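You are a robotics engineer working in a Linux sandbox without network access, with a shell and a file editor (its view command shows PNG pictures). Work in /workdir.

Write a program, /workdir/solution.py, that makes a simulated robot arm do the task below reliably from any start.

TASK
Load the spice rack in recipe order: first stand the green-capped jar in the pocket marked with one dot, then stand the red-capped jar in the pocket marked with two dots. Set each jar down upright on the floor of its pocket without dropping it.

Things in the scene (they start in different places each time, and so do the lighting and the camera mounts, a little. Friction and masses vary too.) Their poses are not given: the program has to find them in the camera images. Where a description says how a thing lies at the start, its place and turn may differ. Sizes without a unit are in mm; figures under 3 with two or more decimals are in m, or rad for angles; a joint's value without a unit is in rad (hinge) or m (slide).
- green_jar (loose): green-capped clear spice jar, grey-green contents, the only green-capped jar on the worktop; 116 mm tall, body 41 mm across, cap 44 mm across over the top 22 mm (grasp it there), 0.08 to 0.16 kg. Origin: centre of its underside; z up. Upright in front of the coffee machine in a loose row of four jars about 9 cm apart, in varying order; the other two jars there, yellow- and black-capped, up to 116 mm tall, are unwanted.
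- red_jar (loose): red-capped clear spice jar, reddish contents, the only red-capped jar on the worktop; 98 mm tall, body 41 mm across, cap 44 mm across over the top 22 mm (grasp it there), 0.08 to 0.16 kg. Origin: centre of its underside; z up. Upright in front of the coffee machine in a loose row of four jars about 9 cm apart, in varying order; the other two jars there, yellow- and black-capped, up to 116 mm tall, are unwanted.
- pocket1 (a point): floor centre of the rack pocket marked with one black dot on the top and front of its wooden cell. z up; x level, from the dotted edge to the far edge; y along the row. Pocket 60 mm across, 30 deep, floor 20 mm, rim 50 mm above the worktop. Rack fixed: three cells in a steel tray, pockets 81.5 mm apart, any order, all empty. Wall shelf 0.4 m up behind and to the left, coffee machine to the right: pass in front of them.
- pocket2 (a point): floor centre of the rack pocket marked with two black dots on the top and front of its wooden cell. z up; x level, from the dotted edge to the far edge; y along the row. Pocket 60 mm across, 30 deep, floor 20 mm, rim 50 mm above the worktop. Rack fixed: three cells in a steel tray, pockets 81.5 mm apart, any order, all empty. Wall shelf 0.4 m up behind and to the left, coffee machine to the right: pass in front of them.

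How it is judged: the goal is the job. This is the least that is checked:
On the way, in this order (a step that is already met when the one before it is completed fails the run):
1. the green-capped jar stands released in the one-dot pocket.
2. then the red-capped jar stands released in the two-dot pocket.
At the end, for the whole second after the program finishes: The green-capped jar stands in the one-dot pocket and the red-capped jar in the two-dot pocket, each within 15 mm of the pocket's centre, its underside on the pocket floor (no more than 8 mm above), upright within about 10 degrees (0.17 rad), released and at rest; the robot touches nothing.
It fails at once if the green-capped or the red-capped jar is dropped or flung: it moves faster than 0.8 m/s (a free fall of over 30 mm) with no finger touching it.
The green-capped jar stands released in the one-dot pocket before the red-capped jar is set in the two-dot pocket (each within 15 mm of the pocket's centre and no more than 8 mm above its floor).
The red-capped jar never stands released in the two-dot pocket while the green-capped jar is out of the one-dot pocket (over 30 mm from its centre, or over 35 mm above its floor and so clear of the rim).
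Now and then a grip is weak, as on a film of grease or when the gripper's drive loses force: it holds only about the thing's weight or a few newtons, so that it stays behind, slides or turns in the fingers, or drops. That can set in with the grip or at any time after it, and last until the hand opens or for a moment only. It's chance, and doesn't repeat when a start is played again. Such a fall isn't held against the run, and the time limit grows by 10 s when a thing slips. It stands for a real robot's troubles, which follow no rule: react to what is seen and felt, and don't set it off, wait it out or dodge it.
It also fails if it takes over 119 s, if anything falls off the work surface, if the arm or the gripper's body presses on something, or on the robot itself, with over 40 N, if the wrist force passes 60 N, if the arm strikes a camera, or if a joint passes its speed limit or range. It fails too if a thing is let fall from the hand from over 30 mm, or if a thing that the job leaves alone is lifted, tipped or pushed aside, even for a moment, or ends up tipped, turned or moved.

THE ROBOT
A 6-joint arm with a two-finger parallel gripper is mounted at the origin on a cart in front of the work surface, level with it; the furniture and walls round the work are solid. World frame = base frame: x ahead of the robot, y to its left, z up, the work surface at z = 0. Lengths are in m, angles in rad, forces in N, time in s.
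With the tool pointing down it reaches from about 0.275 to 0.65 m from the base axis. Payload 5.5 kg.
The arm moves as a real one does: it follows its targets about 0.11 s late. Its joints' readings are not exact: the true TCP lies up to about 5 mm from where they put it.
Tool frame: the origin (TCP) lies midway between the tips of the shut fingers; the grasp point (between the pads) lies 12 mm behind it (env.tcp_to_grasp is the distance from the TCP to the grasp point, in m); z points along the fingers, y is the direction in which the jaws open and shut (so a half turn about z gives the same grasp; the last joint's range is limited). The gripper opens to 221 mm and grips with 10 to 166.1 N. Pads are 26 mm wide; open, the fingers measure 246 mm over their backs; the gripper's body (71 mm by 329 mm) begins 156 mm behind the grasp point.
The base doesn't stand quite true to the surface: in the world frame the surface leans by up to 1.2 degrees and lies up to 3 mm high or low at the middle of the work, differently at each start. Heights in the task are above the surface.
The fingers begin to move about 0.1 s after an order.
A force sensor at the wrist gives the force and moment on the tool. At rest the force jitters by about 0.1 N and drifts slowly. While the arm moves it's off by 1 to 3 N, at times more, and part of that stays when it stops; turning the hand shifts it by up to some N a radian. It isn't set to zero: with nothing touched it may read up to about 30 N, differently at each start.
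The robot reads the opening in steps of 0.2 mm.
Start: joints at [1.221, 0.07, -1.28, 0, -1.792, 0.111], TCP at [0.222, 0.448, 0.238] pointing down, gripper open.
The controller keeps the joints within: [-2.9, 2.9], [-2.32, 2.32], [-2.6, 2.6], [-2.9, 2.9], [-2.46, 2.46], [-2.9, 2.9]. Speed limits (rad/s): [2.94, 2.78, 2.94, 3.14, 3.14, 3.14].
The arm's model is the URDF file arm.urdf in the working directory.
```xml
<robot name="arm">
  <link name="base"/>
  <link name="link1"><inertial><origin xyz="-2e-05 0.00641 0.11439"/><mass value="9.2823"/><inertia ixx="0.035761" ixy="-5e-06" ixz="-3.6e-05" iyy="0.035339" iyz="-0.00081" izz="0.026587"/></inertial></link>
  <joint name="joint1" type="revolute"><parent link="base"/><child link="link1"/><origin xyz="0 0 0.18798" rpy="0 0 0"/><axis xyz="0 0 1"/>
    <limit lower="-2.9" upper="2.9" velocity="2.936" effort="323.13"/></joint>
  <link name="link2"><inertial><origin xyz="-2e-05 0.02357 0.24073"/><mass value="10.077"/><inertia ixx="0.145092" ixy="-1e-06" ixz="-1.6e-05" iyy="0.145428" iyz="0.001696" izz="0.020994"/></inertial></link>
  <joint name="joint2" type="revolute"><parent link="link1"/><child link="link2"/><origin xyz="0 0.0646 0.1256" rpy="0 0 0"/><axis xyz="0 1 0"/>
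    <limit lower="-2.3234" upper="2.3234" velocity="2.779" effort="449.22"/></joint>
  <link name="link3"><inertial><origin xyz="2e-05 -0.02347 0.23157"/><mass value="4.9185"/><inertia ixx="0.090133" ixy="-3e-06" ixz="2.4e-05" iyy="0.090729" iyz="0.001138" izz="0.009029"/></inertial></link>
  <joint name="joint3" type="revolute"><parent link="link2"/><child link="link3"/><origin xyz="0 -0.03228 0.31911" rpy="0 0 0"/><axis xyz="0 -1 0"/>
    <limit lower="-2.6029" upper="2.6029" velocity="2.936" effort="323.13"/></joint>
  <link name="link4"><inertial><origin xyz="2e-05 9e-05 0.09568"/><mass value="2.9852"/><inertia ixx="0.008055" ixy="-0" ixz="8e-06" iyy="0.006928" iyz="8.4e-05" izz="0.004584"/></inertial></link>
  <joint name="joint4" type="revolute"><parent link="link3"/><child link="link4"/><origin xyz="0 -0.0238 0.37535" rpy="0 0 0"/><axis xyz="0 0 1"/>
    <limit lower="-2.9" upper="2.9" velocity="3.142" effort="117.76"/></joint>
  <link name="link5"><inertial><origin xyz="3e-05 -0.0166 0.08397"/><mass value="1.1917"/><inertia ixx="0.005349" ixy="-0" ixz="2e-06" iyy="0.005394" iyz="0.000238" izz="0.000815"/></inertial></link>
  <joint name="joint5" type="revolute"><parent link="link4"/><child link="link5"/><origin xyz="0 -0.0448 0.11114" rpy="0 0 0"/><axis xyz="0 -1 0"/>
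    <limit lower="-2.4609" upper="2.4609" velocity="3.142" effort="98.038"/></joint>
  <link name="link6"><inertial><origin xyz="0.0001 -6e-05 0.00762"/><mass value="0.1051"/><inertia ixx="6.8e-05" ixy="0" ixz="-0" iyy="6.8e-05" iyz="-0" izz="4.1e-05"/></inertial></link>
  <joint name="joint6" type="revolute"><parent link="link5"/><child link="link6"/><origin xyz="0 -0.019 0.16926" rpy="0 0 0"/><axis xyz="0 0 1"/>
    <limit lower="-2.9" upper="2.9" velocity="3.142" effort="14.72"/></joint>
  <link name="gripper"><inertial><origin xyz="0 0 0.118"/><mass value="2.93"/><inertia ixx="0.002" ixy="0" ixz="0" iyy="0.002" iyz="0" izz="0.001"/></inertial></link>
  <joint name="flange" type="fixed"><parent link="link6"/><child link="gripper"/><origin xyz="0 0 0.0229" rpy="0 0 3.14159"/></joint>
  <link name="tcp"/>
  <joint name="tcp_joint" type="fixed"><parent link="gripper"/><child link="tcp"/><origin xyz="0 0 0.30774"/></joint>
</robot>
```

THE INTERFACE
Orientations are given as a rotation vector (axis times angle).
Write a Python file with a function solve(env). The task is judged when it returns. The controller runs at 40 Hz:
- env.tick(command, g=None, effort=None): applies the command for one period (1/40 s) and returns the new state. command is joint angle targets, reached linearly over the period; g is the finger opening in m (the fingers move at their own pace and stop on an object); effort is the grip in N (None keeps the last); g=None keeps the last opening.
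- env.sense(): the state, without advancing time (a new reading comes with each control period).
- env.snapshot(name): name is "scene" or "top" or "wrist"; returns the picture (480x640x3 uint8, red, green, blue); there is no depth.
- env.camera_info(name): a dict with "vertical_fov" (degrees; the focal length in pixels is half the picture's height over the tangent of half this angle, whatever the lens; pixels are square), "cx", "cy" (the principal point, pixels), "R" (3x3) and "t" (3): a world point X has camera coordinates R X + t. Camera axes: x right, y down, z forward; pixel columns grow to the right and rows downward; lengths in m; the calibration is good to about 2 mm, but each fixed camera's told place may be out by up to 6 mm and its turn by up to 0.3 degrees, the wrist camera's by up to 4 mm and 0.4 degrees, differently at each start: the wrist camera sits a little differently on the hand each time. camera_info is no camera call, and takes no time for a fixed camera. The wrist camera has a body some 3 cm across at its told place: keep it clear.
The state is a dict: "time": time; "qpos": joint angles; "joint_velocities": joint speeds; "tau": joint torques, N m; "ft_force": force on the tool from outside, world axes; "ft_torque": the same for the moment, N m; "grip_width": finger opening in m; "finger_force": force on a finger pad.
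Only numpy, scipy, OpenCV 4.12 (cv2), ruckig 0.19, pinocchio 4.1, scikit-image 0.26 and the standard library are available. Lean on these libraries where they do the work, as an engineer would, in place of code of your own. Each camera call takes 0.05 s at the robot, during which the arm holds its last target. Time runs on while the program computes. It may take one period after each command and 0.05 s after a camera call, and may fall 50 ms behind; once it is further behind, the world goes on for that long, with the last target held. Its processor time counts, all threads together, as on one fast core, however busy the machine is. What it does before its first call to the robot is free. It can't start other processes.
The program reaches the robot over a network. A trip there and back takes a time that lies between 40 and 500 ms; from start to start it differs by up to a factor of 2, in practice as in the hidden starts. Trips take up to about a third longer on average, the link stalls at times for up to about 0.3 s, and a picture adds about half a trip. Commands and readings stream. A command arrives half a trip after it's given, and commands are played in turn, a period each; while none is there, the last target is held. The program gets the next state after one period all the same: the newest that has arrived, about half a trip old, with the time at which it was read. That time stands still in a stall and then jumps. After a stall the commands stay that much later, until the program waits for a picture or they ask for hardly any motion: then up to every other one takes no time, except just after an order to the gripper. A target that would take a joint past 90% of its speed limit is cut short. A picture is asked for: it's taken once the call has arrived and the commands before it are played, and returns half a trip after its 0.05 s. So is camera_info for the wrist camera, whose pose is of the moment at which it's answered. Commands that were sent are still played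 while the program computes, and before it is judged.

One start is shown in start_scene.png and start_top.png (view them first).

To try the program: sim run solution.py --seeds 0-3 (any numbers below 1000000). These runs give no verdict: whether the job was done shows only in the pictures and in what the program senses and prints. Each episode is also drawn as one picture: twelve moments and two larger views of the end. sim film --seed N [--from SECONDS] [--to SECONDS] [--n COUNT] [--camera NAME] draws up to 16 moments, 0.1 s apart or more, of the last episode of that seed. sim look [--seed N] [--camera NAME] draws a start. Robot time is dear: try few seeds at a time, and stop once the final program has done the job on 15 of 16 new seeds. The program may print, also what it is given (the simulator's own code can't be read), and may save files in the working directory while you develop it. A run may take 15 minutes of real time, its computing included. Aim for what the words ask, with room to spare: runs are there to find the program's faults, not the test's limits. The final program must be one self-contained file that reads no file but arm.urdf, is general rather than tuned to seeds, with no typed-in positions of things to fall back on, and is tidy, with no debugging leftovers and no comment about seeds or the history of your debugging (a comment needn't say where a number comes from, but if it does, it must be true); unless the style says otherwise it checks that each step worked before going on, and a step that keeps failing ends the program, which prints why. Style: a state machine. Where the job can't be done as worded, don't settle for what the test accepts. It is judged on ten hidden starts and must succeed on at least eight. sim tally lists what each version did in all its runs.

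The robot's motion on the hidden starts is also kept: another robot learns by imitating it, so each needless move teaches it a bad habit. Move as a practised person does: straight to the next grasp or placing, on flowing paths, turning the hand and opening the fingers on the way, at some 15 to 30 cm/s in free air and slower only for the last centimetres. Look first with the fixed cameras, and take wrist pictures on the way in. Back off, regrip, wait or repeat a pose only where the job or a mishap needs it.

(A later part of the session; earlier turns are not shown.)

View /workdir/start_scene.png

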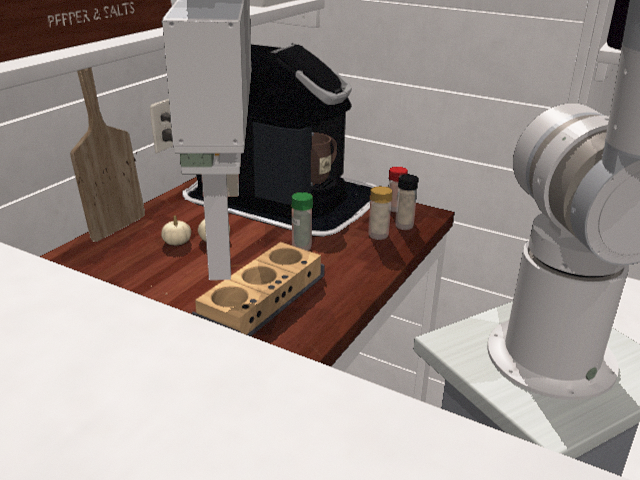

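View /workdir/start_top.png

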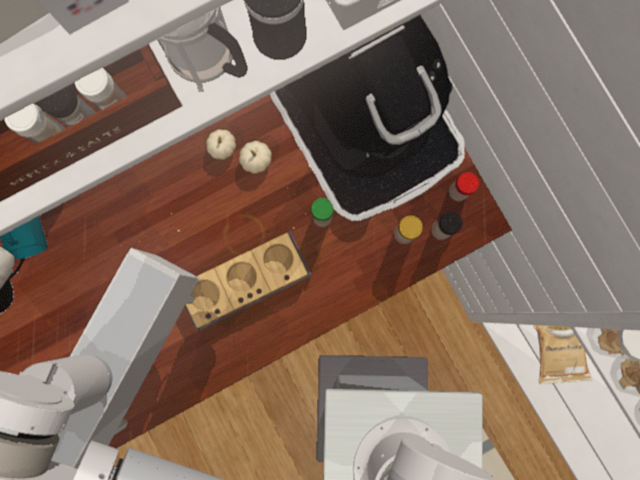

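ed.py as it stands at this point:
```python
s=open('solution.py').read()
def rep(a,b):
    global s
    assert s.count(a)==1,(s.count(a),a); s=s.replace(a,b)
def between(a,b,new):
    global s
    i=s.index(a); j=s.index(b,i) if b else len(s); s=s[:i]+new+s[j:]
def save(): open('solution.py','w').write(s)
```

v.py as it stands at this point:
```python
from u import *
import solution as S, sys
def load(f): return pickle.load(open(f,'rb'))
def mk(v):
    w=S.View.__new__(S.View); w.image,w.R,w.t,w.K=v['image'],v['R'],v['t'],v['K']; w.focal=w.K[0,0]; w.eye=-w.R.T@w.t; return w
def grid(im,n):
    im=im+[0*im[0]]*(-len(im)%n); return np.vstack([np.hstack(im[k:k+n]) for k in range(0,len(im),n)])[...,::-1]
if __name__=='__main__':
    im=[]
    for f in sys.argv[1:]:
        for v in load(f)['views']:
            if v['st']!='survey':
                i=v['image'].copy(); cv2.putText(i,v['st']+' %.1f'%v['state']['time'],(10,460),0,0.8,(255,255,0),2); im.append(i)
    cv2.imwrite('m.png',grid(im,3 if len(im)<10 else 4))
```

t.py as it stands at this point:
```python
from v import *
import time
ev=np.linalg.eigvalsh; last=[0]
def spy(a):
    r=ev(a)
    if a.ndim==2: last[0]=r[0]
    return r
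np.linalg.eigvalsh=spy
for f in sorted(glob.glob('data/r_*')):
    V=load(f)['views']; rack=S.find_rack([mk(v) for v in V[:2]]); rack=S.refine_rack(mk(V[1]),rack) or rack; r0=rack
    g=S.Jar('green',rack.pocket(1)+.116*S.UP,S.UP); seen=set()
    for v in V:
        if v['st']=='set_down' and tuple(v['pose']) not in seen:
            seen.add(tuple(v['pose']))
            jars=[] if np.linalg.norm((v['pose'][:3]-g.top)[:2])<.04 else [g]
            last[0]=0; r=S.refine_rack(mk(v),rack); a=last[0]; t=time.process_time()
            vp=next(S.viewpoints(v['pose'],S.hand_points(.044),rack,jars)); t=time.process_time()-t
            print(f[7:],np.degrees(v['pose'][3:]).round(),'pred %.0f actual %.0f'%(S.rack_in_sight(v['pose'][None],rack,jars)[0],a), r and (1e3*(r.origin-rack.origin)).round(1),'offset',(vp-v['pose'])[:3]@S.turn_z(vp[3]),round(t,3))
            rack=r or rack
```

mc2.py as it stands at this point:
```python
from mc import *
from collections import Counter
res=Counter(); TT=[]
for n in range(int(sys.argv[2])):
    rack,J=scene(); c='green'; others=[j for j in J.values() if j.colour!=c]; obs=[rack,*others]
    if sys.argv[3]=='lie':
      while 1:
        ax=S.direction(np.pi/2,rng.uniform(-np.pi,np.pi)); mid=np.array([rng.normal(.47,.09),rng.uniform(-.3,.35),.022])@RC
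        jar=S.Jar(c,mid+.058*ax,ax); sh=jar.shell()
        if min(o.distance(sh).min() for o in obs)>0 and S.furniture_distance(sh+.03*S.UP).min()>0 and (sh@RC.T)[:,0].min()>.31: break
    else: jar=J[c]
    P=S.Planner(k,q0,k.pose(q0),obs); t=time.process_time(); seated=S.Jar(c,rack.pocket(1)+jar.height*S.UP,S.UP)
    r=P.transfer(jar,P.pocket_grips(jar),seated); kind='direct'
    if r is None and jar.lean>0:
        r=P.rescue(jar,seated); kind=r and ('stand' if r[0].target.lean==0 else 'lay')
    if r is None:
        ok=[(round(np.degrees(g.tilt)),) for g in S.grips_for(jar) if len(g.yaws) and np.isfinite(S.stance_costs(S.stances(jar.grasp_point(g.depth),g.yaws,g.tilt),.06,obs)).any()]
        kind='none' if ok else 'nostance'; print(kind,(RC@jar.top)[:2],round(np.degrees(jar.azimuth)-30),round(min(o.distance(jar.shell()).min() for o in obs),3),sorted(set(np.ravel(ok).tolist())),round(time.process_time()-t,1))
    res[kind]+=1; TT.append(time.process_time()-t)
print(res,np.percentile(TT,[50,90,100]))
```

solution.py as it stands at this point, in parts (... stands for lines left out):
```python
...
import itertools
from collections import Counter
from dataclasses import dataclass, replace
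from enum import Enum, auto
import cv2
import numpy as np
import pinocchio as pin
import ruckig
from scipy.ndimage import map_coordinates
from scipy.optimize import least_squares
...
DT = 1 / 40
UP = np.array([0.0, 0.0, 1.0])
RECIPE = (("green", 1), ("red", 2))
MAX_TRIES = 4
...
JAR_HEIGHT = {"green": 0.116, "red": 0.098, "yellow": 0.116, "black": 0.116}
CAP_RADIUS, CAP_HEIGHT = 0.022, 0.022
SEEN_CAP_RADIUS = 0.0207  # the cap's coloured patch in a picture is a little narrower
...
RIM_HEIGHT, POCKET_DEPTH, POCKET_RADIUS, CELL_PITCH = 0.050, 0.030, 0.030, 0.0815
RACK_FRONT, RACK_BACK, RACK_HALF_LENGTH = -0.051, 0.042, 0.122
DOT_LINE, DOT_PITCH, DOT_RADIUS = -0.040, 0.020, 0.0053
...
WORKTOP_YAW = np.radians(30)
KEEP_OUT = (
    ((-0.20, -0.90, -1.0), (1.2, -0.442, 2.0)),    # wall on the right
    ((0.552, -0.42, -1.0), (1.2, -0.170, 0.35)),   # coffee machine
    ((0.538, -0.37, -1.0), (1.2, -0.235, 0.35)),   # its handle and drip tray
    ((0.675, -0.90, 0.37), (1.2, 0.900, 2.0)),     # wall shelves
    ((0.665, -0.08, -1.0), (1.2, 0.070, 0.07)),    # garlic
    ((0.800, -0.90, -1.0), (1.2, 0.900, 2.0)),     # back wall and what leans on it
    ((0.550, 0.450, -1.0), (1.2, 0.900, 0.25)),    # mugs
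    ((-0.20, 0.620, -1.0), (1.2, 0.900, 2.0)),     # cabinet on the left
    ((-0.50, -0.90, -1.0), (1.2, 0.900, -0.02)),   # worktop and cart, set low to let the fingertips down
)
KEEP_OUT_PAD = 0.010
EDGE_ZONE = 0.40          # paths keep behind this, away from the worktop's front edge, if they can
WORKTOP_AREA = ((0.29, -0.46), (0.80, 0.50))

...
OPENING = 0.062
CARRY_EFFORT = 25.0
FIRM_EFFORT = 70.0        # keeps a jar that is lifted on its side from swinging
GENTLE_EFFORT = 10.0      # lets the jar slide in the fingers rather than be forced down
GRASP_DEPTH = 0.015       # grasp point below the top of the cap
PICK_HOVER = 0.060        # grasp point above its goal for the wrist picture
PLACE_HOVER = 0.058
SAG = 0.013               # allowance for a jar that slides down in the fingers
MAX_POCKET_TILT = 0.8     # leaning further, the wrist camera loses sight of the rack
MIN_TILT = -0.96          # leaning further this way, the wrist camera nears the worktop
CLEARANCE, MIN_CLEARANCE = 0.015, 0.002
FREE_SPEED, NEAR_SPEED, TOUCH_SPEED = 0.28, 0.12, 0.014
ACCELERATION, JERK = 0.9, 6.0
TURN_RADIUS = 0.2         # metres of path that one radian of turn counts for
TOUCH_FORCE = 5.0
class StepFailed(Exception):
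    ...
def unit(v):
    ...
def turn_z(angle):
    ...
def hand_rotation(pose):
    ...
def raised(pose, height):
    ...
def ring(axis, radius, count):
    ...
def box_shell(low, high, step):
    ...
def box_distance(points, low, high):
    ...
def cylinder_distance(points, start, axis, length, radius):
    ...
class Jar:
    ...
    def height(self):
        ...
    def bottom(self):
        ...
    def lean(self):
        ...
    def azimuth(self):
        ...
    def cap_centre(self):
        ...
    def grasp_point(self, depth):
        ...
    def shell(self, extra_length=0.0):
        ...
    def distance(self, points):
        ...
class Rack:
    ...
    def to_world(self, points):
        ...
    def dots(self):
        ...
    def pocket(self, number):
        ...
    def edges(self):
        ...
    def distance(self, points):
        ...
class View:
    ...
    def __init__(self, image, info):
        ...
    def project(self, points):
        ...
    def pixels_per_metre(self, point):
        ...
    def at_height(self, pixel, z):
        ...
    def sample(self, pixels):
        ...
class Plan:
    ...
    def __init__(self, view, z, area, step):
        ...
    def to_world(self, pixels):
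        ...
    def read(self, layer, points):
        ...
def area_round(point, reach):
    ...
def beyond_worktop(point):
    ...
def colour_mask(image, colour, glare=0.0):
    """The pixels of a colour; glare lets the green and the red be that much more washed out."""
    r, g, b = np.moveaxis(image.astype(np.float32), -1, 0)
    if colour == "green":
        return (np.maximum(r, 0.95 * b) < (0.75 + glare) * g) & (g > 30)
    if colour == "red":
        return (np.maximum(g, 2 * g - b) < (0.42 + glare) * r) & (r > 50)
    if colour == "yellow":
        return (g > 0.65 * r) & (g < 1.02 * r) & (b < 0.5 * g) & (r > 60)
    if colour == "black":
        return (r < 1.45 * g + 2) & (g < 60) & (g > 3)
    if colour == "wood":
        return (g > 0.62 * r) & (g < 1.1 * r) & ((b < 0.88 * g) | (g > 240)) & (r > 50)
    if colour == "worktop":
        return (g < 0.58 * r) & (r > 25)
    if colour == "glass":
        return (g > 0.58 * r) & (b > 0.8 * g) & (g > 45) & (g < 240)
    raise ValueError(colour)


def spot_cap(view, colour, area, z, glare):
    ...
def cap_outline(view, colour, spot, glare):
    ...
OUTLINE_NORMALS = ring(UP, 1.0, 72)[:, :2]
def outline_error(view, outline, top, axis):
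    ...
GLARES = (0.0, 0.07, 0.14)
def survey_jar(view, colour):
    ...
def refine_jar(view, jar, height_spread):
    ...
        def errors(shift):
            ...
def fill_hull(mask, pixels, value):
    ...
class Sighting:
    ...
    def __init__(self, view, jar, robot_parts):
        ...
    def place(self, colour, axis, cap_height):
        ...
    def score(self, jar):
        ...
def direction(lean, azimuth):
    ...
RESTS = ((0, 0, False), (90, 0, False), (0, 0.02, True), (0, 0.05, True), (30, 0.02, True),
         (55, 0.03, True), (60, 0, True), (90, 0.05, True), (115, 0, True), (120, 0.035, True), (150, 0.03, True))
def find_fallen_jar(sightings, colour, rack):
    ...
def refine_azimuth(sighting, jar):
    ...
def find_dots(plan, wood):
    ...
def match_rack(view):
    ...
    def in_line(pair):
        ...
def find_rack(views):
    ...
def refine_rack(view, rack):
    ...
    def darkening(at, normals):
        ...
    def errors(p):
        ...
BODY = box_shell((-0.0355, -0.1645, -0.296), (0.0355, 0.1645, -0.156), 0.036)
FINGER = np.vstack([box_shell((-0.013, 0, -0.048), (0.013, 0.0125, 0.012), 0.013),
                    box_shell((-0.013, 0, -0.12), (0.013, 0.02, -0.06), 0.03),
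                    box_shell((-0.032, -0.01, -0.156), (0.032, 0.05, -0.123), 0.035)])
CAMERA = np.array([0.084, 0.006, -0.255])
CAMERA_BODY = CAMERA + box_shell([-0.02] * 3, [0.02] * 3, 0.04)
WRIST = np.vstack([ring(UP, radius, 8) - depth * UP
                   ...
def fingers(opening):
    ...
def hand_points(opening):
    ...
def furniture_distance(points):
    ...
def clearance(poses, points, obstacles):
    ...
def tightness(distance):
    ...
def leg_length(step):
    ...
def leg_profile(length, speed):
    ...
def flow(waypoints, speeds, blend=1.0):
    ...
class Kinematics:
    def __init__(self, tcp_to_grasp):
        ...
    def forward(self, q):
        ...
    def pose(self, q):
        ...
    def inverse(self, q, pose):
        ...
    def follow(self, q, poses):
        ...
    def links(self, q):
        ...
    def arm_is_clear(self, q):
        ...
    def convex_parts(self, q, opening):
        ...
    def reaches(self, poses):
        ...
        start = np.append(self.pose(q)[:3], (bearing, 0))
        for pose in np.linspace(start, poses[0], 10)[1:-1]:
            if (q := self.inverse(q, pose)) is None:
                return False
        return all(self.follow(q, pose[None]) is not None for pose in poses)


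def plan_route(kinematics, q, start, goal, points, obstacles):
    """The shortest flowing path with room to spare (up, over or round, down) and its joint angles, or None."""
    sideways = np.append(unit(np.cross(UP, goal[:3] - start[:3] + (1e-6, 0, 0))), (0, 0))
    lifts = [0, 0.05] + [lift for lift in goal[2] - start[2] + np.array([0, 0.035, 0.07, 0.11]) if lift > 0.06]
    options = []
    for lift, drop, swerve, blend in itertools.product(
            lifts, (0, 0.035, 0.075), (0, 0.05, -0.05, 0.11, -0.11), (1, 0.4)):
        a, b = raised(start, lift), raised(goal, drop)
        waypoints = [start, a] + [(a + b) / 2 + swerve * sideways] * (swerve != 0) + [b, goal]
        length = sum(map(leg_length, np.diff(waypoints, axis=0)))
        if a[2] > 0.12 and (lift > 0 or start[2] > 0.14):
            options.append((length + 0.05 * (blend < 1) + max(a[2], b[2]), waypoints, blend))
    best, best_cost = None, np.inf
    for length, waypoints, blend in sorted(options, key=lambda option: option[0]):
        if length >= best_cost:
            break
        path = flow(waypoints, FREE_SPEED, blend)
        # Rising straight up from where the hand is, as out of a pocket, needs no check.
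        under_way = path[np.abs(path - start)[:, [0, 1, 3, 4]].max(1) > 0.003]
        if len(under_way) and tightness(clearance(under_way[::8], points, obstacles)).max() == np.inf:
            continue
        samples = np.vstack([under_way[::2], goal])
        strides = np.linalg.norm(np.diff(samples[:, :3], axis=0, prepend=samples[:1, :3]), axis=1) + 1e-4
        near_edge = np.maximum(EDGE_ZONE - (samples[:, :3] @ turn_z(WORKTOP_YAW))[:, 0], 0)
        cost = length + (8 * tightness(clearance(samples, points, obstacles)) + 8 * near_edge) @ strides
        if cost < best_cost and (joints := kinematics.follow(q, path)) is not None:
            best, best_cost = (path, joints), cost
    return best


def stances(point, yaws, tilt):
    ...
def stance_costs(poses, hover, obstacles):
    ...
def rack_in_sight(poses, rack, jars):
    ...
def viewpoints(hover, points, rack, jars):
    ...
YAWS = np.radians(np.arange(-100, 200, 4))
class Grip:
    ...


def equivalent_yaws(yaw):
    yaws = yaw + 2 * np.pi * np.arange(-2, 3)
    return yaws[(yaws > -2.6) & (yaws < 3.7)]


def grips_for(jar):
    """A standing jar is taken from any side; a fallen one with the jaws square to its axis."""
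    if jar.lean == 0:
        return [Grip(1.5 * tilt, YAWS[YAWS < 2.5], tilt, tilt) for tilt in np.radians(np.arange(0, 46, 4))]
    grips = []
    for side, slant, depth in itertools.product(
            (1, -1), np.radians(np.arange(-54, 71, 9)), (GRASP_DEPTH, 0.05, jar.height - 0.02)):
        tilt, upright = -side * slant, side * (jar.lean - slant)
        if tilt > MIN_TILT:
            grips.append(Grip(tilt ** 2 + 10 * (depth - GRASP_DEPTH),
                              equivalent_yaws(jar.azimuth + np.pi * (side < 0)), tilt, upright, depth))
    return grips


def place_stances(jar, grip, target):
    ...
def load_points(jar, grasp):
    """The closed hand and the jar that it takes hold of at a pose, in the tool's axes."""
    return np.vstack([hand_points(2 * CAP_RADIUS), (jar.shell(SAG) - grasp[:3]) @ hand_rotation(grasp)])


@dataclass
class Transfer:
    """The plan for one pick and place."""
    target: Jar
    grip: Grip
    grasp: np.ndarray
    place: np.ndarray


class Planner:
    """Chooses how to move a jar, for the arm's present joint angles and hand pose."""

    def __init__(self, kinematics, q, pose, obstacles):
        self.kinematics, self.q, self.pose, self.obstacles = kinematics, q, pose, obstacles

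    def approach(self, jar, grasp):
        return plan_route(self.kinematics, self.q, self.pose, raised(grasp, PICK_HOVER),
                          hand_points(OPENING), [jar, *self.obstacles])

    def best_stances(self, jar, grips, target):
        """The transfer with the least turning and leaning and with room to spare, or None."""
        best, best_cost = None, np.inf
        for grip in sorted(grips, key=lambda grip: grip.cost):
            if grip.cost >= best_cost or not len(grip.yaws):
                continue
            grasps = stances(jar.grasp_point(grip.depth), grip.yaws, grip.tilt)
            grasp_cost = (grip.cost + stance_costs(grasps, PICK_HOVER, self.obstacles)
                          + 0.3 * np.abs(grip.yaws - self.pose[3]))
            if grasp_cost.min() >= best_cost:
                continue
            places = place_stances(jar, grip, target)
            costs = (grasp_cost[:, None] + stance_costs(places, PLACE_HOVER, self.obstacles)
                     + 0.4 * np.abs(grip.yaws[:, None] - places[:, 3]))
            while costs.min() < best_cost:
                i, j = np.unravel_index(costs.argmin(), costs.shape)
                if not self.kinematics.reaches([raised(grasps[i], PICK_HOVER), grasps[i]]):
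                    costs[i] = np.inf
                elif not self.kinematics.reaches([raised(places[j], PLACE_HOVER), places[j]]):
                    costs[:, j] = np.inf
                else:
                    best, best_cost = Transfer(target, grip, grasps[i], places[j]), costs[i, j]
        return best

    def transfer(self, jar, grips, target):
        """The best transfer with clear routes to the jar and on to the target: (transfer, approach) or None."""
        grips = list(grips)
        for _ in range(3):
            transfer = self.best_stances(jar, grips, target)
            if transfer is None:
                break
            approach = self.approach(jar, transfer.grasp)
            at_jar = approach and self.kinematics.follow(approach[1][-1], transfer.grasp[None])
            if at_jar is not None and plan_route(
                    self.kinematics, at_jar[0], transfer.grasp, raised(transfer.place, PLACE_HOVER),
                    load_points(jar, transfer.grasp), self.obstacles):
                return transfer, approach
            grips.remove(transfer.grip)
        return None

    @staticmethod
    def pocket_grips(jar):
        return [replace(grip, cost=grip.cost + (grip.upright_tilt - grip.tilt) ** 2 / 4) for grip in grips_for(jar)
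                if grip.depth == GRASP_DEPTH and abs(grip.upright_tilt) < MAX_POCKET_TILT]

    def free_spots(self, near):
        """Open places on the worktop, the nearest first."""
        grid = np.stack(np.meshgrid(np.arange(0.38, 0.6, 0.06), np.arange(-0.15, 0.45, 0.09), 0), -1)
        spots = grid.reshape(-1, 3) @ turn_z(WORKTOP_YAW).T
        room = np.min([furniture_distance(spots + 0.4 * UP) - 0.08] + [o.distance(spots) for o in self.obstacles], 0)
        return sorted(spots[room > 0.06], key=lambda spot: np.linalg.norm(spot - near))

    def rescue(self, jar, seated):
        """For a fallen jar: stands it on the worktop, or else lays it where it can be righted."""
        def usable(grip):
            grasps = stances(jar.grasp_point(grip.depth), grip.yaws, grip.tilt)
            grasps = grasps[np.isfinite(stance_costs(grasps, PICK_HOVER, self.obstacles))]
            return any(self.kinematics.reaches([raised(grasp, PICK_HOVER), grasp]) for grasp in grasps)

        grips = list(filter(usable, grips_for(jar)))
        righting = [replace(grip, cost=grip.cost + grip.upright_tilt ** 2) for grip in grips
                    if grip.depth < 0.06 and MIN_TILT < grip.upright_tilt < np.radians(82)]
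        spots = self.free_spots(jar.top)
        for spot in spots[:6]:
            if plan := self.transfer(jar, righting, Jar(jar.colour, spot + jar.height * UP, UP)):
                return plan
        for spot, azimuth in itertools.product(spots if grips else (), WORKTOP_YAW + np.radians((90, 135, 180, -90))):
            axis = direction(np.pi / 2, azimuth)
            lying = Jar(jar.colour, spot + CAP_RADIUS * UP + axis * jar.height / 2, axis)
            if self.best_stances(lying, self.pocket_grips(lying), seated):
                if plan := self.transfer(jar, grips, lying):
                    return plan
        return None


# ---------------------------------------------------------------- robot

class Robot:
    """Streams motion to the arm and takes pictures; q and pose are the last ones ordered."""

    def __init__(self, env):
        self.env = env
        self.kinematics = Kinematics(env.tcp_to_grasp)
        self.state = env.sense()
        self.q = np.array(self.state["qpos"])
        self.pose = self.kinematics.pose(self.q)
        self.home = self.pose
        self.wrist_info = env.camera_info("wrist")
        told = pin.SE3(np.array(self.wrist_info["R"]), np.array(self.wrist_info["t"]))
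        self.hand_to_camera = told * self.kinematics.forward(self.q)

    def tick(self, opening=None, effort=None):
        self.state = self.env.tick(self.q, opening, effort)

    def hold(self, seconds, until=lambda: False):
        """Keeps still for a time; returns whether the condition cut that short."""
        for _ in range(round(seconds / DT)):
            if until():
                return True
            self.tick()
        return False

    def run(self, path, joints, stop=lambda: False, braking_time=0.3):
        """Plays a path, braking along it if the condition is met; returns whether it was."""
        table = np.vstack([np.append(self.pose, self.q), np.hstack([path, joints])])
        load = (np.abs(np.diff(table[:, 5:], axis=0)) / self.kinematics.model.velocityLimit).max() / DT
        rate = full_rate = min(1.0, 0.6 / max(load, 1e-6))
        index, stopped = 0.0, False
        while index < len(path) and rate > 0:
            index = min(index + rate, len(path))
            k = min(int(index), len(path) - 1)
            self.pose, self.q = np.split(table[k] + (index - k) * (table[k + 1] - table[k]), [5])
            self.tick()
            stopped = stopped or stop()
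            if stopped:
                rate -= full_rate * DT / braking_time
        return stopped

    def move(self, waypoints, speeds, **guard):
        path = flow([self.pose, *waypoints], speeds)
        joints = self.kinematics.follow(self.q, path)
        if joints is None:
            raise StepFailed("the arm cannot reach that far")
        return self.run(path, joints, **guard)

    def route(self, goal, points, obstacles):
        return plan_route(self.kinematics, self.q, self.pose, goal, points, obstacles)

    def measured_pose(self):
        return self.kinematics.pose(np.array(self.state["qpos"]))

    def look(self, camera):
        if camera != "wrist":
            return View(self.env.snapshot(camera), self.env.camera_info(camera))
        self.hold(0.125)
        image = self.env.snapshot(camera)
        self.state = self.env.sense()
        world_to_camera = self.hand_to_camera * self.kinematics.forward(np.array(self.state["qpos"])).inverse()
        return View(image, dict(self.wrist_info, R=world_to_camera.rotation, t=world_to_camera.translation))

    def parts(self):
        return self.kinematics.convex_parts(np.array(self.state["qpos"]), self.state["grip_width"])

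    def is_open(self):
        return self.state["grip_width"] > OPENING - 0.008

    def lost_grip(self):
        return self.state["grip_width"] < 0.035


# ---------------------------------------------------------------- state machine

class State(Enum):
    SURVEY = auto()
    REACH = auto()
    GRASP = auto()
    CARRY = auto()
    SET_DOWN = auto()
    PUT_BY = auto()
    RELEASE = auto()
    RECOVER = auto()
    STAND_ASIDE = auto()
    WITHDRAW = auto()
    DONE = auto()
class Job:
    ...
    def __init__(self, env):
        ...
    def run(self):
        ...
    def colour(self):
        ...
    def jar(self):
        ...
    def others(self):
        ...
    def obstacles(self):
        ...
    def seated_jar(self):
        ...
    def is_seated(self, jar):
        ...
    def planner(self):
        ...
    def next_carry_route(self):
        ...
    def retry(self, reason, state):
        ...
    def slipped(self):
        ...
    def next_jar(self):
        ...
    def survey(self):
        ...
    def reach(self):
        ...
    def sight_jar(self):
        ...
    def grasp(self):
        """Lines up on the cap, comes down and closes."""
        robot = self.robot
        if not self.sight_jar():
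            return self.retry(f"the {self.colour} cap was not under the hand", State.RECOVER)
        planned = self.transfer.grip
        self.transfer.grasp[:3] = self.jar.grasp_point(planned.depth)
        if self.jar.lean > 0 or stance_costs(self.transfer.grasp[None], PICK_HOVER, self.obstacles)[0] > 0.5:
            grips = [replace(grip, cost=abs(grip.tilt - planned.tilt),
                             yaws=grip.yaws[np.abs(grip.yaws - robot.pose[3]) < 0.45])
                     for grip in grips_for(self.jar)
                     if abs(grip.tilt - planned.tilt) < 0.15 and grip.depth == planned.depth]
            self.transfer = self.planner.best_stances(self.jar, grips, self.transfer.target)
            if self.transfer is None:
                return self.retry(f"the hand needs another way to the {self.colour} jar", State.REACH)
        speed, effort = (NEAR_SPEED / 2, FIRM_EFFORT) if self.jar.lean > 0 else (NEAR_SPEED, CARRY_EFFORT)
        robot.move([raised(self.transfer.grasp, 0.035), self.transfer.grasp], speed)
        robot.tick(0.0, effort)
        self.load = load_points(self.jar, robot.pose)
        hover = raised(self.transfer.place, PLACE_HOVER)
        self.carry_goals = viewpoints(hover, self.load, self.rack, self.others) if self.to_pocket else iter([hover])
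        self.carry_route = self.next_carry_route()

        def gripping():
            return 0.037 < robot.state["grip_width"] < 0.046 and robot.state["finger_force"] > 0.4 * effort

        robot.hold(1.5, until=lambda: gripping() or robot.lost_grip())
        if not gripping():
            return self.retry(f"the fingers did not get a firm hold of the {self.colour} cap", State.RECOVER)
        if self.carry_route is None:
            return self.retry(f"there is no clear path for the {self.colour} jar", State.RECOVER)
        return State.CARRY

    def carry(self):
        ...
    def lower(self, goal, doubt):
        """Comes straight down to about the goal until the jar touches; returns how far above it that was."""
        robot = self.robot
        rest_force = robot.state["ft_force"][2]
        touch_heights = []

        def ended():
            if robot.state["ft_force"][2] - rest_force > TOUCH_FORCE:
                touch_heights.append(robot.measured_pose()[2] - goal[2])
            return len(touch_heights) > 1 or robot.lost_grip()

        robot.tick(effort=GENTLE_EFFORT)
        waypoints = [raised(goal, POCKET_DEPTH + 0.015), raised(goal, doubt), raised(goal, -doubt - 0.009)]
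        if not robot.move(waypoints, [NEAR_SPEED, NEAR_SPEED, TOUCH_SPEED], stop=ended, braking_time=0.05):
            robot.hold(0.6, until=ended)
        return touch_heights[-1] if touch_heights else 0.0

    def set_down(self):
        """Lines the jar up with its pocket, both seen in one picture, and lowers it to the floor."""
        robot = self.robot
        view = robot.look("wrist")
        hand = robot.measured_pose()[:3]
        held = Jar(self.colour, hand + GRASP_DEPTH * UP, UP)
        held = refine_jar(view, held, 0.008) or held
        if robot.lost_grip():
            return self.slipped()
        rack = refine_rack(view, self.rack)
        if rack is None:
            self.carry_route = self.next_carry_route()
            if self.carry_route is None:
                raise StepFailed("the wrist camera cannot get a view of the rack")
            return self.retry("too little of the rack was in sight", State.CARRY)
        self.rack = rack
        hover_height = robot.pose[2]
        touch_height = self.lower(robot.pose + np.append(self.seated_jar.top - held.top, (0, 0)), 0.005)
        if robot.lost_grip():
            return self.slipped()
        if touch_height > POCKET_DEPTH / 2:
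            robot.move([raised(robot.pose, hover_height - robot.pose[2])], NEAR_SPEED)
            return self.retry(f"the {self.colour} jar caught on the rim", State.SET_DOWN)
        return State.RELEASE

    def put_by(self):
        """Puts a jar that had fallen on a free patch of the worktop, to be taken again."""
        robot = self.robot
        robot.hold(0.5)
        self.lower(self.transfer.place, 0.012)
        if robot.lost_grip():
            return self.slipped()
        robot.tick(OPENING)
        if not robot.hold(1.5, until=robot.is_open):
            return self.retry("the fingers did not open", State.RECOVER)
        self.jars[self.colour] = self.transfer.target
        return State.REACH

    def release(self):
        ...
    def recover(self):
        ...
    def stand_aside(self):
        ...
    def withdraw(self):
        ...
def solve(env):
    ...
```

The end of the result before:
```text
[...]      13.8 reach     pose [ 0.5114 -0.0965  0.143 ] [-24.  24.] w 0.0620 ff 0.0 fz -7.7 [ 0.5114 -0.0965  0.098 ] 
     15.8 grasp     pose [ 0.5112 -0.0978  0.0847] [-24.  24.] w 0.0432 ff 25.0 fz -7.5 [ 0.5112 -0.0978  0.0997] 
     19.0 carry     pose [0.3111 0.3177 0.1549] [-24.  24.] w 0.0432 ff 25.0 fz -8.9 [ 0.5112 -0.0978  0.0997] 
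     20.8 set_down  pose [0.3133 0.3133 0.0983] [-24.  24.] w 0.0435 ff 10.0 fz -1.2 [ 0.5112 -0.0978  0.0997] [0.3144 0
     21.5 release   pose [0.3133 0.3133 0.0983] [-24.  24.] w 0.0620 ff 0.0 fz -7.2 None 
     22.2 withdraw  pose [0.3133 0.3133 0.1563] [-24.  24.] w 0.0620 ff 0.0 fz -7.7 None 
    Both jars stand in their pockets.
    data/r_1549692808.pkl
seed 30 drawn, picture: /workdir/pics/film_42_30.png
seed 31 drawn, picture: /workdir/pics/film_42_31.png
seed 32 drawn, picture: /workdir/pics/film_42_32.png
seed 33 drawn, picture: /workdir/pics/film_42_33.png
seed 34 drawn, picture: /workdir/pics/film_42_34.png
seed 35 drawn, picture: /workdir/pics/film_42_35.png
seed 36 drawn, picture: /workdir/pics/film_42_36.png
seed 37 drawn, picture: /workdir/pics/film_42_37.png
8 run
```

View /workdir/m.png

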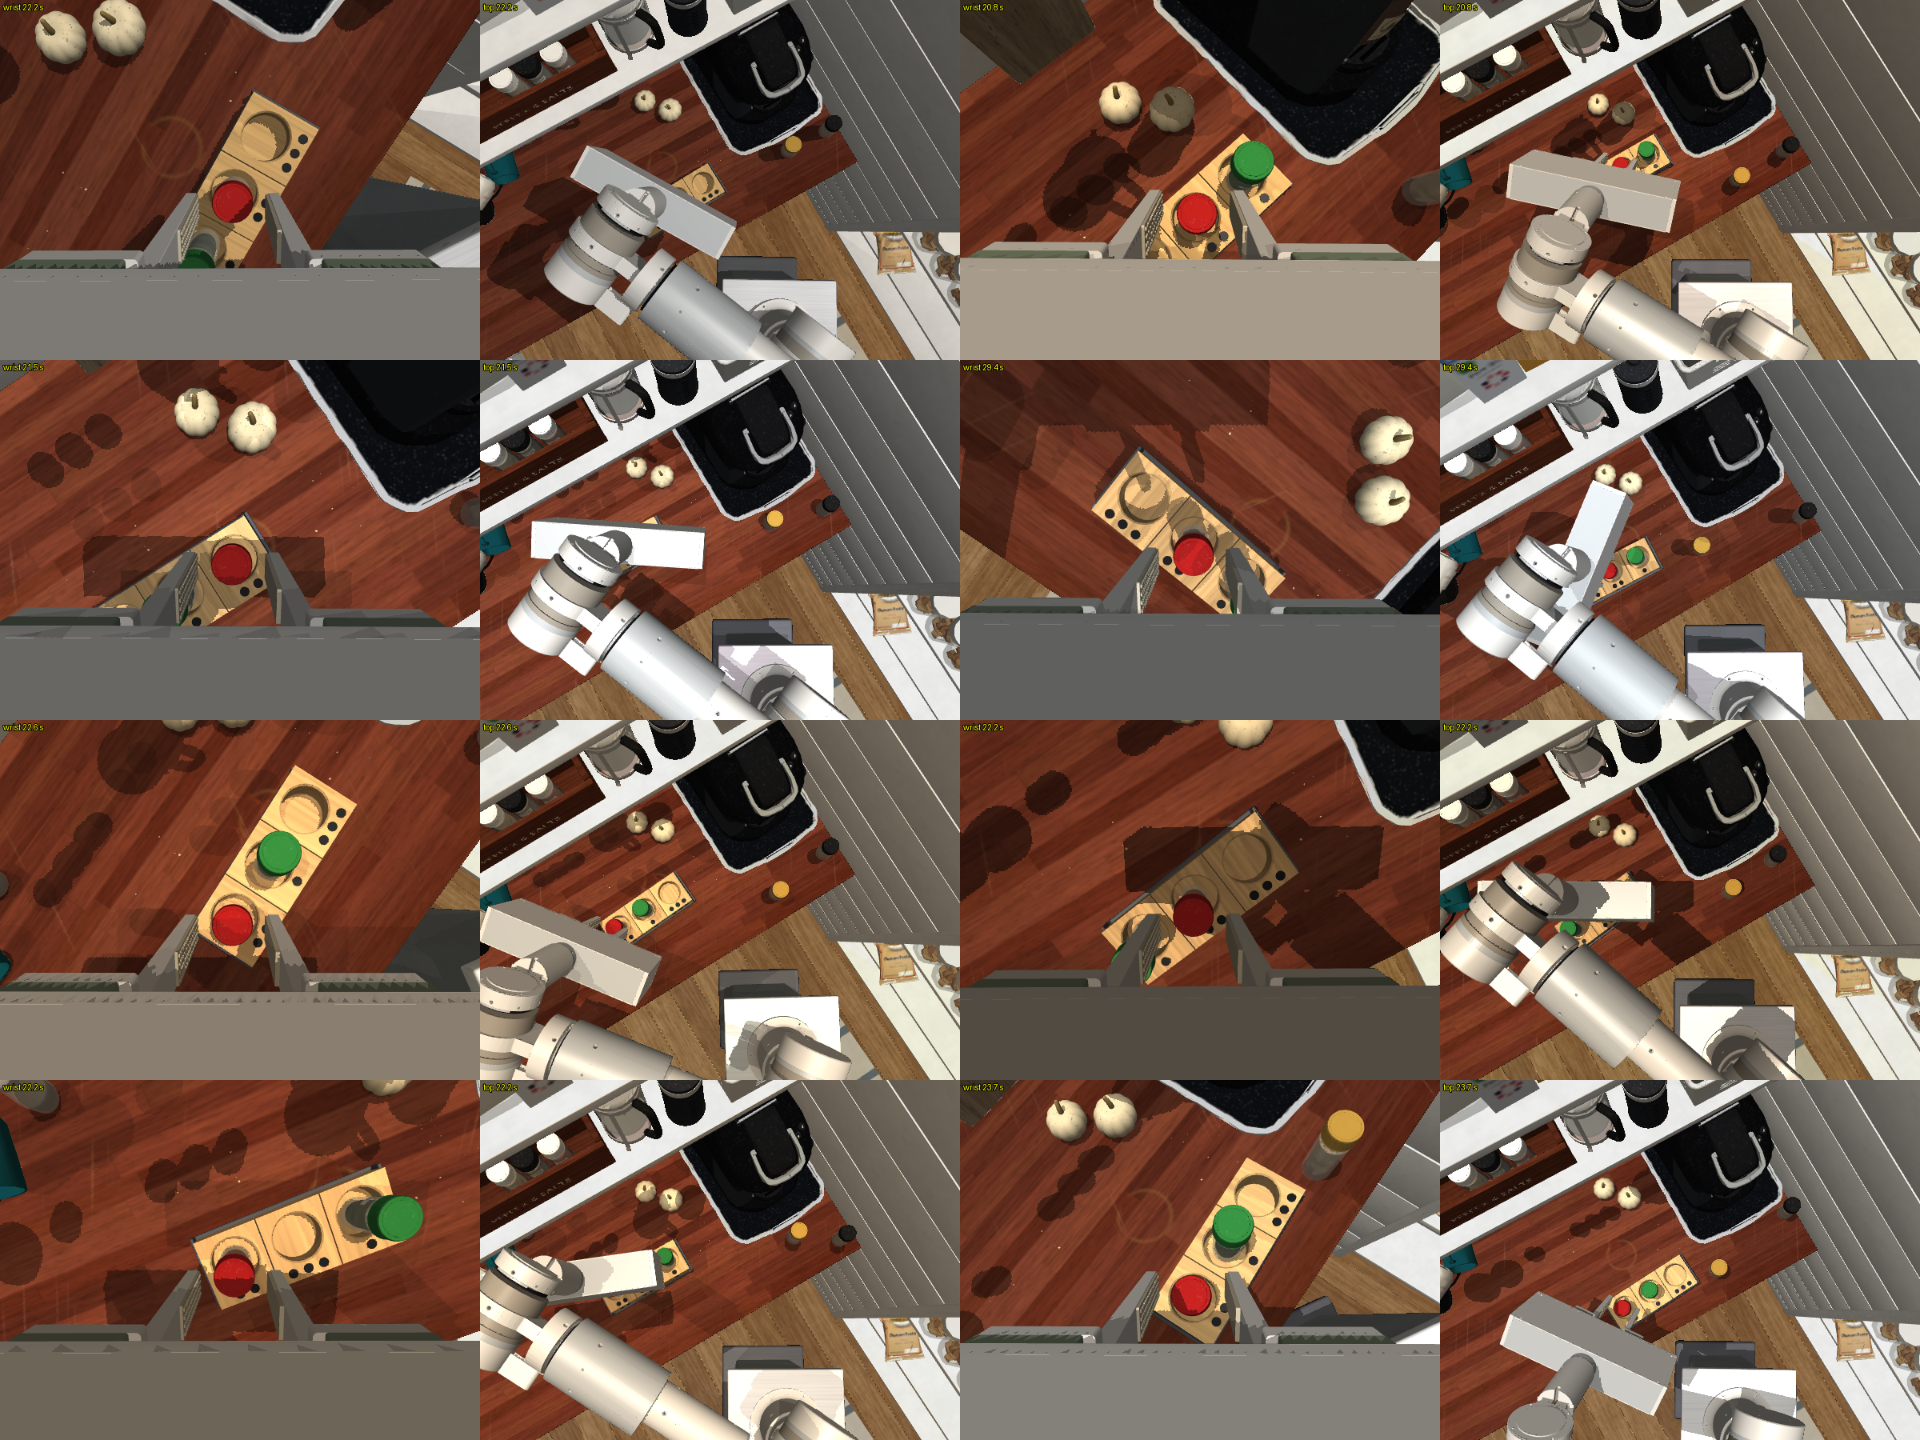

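```bash
cd /workdir; python - <<'E'
from ed import *
rep("((-0.20, 0.620, -1.0), (1.2, 0.900, 2.0)),     # cabinet on the left","((-0.20, 0.605, -1.0), (1.2, 0.900, 2.0)),     # furniture and books on the left")
rep("glare lets the green and the red be that much more washed out","glare lets a cap's colour be that much more washed out")
rep("(b < 0.5 * g) & (r > 60)","(b < (0.5 + glare) * g) & (r > 60)")
rep("(r < 1.45 * g + 2) & (g < 60) & (g > 3)","(r < (1.45 + glare) * g + 2) & (g < 60 + 200 * glare) & (g > 3)")
rep('''def plan_route(kinematics, q, start, goal, points, obstacles):
    """The shortest flowing path with room to spare (up, over or round, down) and its joint angles, or None."""
''','''def plan_route(kinematics, q, start, goal, points, obstacles, tolerance=0.03):
    """A flowing path (up, over or round, down) and its joint angles, or None.

    Paths cost by their length, height and tightness; the one returned is within the tolerance of the best.
    """
''')
rep("        if length >= best_cost:\n            break\n        path = flow","        if length + tolerance >= best_cost:\n            break\n        path = flow")
rep("load_points(jar, transfer.grasp), self.obstacles):","load_points(jar, transfer.grasp), self.obstacles, tolerance=10):")
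rep('''def grips_for''','''def grips_for''')
rep("    PUT_BY = auto()\n","    BACK_OUT = auto()\n    PUT_BY = auto()\n")
between("        hover_height = robot.pose[2]","    def put_by",'''        goal = robot.pose + np.append(self.seated_jar.top - held.top, (0, 0))
        touch_height = self.lower(goal, 0.005)
        if robot.lost_grip():
            return self.slipped()
        if touch_height > POCKET_DEPTH / 2:
            self.jars[self.colour] = replace(held, top=self.seated_jar.top + touch_height * UP)
            return self.retry(f"the {self.colour} jar caught on the rim", State.BACK_OUT)
        return State.RELEASE

    def back_out(self):
        """Heads for a free patch of the worktop, as a jar that sits askew in the fingers needs a new grip."""
        robot = self.robot
        self.load, self.to_pocket = load_points(self.jar, robot.pose), False
        for spot in self.planner.free_spots(self.jar.top):
            place = robot.pose + np.append(spot - self.jar.bottom, (0, 0))
            if np.isfinite(stance_costs(place[None], PLACE_HOVER, self.obstacles)[0]):
                self.carry_route = robot.route(raised(place, PLACE_HOVER), self.load, self.obstacles)
                if self.carry_route is not None:
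                    target = replace(self.jar, top=spot + self.jar.height * UP)
                    self.transfer = replace(self.transfer, target=target, place=place)
                    robot.tick(effort=GENTLE_EFFORT)
                    return State.CARRY
        raise StepFailed(f"there is nowhere to put the {self.colour} jar down")

''')
rep("                    robot.tick(effort=GENTLE_EFFORT)\n                    return State.CARRY","                    return State.CARRY")
rep("Puts a jar that had fallen on a free patch of the worktop, to be taken again.","Puts the jar down on a free patch of the worktop, to be taken again.")
rep("(0.03, 0.03, 0.001)","") if 0 else None
save()
E
cat > t.py <<'E'
from v import *
res={c:[] for c in S.JAR_HEIGHT}; marg=[]; seen=set(); im=[]
sets=[[S.View(d['top'],d['top_i']),S.View(d['wrist'],d['wrist_i'])] for d in D]+[[mk(v) for v in load(f)['views'][:2]] for f in sorted(glob.glob('data/r_*'))]
for top,w in sets:
    key=tuple(top.t.round(4))
    if key in seen: continue
    seen.add(key)
    for c,h in S.JAR_HEIGHT.items():
        plan=S.Plan(top,h-.011,S.WORKTOP_AREA,.002); radius=np.hypot(*np.mgrid[-16:17,-16:17])*.002
        disc,sur=radius<.02,abs(radius-.029)<.003
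        sc=cv2.GaussianBlur(cv2.filter2D(S.colour_mask(plan.image,c).astype('f4'),-1,disc/disc.sum()-sur/sur.sum()),(0,0),1)
        _,b,_,p=cv2.minMaxLoc(sc); cv2.circle(sc,p,15,0,-1); res[c].append((b,sc.max()))
        if c=='black':
            u=top.project(plan.to_world(p)).astype(int); im.append(cv2.resize(top.image[u[1]-25:u[1]+25,u[0]-25:u[0]+25],None,fx=3,fy=3))
    M=[m for m in (S.match_rack(top),S.match_rack(w)) if m]; tot=sorted((sum(m[o][0] for m in M) for o in M[0]),reverse=True)
    marg.append((max(x[0] for m in M for x in m.values()),tot[0]-tot[1]))
for c in res: a=np.array(res[c]); print(c,len(a),'best min %.2f second max %.2f min gap %.2f'%(a[:,0].min(),a[:,1].max(),(a[:,0]-a[:,1]).min()))
print('rack score/margin',np.sort(np.array(marg),0)[:4].T)
cv2.imwrite('m.png',grid(im,10))
E
export OMP_NUM_THREADS=1; python t.py; python mc2.py 0 100 up
cat > rim.py <<'E'


_lower = Job.lower
_n = []
def _low(self, goal, doubt):
    if not _n:
        _n.append(1); goal = goal + np.append(turn_z(goal[3]) @ (0.018, 0, 0), (0, 0))
    return _lower(self, goal, doubt)
Job.lower = _low
E
cat solution.py wrap.py rim.py > devrim.py; sim run devrim.py --seeds 38-39 | cut -c1-130
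```

View /workdir/m.png

```text
green 28 best min 0.95 second max 0.01 min gap 0.95
red 28 best min 0.96 second max 0.01 min gap 0.96
yellow 28 best min 0.96 second max 0.08 min gap 0.89
black 28 best min 0.88 second max 0.75 min gap 0.23
rack score/margin [[7.1111 9.3177 9.3811 9.4722]
 [3.4776 4.9979 5.     5.1481]]
Counter({'direct': 100}) [0.0502 0.0844 0.1287]
seed 38: ran (33.7 s, 0.33 s of it while the program computed)
  peaks (forces smoothed over 0.04 s; joint_speed as a share of its limit): {'wrist_N': 20.52, 'joint_speed': 0.33}
  printed:
      0.9 survey    pose [0.2222 0.4476 0.2494] [64. -0.] w 0.2211 ff 0.0 fz 0.7 [ 0.5034 -0.132   0.116 ] 
      4.3 reach     pose [ 0.5034 -0.132   0.161 ] [-24.  32.] w 0.0620 ff 0.0 fz -0.0 [ 0.5034 -0.132   0.116 ] 
      6.2 grasp     pose [ 0.4941 -0.134   0.1039] [-24.  32.] w 0.0435 ff 24.8 fz 2.2 [ 0.4941 -0.134   0.1189] 
      8.9 carry     pose [0.3079 0.2804 0.1761] [-24.  32.] w 0.0435 ff 25.0 fz 0.6 [ 0.4941 -0.134   0.1189] 
    Trouble: the green jar caught on the rim.
     10.4 set_down  pose [0.3235 0.2767 0.1238] [-24.  32.] w 0.0437 ff 10.0 fz 14.6 [0.3082 0.2835 0.1627] [0.3082 0.2835 0.1368]
     10.4 back_out  pose [0.3235 0.2767 0.1238] [-24.  32.] w 0.0437 ff 10.0 fz 14.6 [0.3082 0.2835 0.1627] 
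     11.7 carry     pose [0.2393 0.3651 0.135 ] [-24.  32.] w 0.0414 ff 10.1 fz -0.9 [0.3082 0.2835 0.1627] 
     14.8 put_by    pose [0.2393 0.3651 0.0704] [-24.  32.] w 0.0548 ff 0.0 fz 0.3 [0.2241 0.3719 0.116 ] 
     16.2 reach     pose [0.2241 0.3719 0.161 ] [-24.   0.] w 0.0620 ff 0.0 fz 1.6 [0.2241 0.3719 0.116 ] 
     18.4 grasp     pose [0.2417 0.3631 0.098 ] [-24.   0.] w 0.0432 ff 25.0 fz 1.1 [0.2417 0.3631 0.113 ] 
     19.6 carry     pose [0.3082 0.2835 0.1798] [-24.   0.] w 0.0432 ff 25.0 fz -1.7 [0.2417 0.3631 0.113 ] 
     21.9 set_down  pose [0.307  0.2831 0.1139] [-24.   0.] w 0.0435 ff 10.0 fz 17.0 [0.2417 0.3631 0.113 ] [0.3058 0.2845 0.1352]
     22.6 release   pose [0.307  0.2831 0.1139] [-24.   0.] w 0.0618 ff 0.0 fz 0.9 [0.507  0.2037 0.098 ] 
     24.3 reach     pose [0.507  0.2037 0.143 ] [-0.  4.] w 0.0620 ff 0.0 fz -0.2 [0.507  0.2037 0.098 ] 
     26.1 grasp     pose [0.507  0.2016 0.0839] [-0.  4.] w 0.0432 ff 25.0 fz 1.7 [0.507  0.2016 0.0989] 
     27.5 carry     pose [0.3698 0.148  0.1602] [-0.  4.] w 0.0435 ff 25.0 fz -0.4 [0.507  0.2016 0.0989] 
     29.1 set_down  pose [0.3936 0.148  0.0998] [-0.  4.] w 0.0435 ff 9.9 fz 17.6 [0.507  0.2016 0.0989] [0.3947 0.1487 0.1145]
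    Trouble: the red jar is not standing in its pocket.
     29.8 release   pose [0.3936 0.148  0.0998] [-0.  4.] w 0.0618 ff 0.0 fz 1.0 [0.507  0.2016 0.0989] 
     30.8 recover   pose [0.3936 0.148  0.0998] [-0.  4.] w 0.0620 ff 0.0 fz 0.8 None 
     32.2 withdraw  pose [0.3936 0.148  0.1578] [-0.  4.] w 0.0620 ff 0.0 fz 0.9 None 
    Both jars stand in their pockets.
    data/r_3584149570.pkl
seed 39: ran (33.42 s, 0.42 s of it while the program computed)
  peaks (forces smoothed over 0.04 s; joint_speed as a share of its limit): {'wrist_N': 22.08, 'joint_speed': 0.38}
  printed:
      0.9 survey    pose [0.2222 0.4476 0.2494] [64. -0.] w 0.2211 ff 0.0 fz -3.1 [ 0.4928 -0.1335  0.116 ] 
      4.4 reach     pose [ 0.4928 -0.1335  0.161 ] [-40.  16.] w 0.0620 ff 0.0 fz -3.3 [ 0.4928 -0.1335  0.116 ] 
      6.3 grasp     pose [ 0.4874 -0.134   0.0989] [-40.  16.] w 0.0435 ff 24.9 fz -2.6 [ 0.4874 -0.134   0.1139] 
      9.4 carry     pose [0.4124 0.4144 0.1829] [-8. 16.] w 0.0435 ff 25.0 fz -1.5 [ 0.4874 -0.134   0.1139] 
    Trouble: the green jar caught on the rim.
     10.8 set_down  pose [0.4289 0.4132 0.13  ] [-8. 16.] w 0.0435 ff 9.9 fz 19.2 [0.4121 0.4132 0.1638] [0.4121 0.4132 0.1405]
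     10.8 back_out  pose [0.4289 0.4132 0.13  ] [-8. 16.] w 0.0435 ff 9.9 fz 19.2 [0.4121 0.4132 0.1638] 
     12.4 carry     pose [0.3378 0.3239 0.1401] [-8. 16.] w 0.0428 ff 10.0 fz -3.1 [0.4121 0.4132 0.1638] 
     15.4 put_by    pose [0.3378 0.3239 0.0756] [-8. 16.] w 0.0550 ff 0.0 fz -3.5 [0.3211 0.3239 0.116 ] 
     16.6 reach     pose [0.3211 0.3239 0.161 ] [8. 4.] w 0.0620 ff 0.0 fz -3.2 [0.3211 0.3239 0.116 ] 
     18.5 grasp     pose [0.3374 0.3239 0.1055] [8. 4.] w 0.0432 ff 24.9 fz -3.9 [0.3374 0.3239 0.1205] 
     19.8 carry     pose [0.4121 0.4132 0.1835] [8. 4.] w 0.0432 ff 25.0 fz -3.6 [0.3374 0.3239 0.1205] 
     21.8 set_down  pose [0.4108 0.4128 0.1215] [8. 4.] w 0.0435 ff 10.0 fz 15.1 [0.3374 0.3239 0.1205] [0.4125 0.4131 0.142 ]
     22.4 release   pose [0.4108 0.4128 0.1215] [8. 4.] w 0.0618 ff 0.0 fz -2.8 [0.4166 0.0607 0.098 ] 
     24.6 reach     pose [0.4166 0.0607 0.143 ] [20.  4.] w 0.0620 ff 0.0 fz -2.6 [0.4166 0.0607 0.098 ] 
     26.4 grasp     pose [0.4184 0.064  0.0852] [20.  4.] w 0.0435 ff 24.7 fz -4.0 [0.4184 0.064  0.1002] 
     28.4 carry     pose [0.4514 0.3415 0.167 ] [20.  4.] w 0.0435 ff 25.0 fz -3.7 [0.4184 0.064  0.1002] 
     30.5 set_down  pose [0.4481 0.3418 0.1028] [20.  4.] w 0.0435 ff 10.0 fz 19.4 [0.4184 0.064  0.1002] [0.4493 0.3422 0.1219]
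     31.2 release   pose [0.4481 0.3418 0.1028] [20.  4.] w 0.0618 ff 0.0 fz -2.8 None 
     31.9 withdraw  pose [0.4481 0.3418 0.1608] [20.  4.] w 0.0620 ff 0.0 fz -3.2 None 
    Both jars stand in their pockets.
    data/r_4040261879.pkl
seed 38 drawn, picture: /workdir/pics/film_44_38.png
seed 39 drawn, picture: /workdir/pics/film_44_39.png
2 run
```

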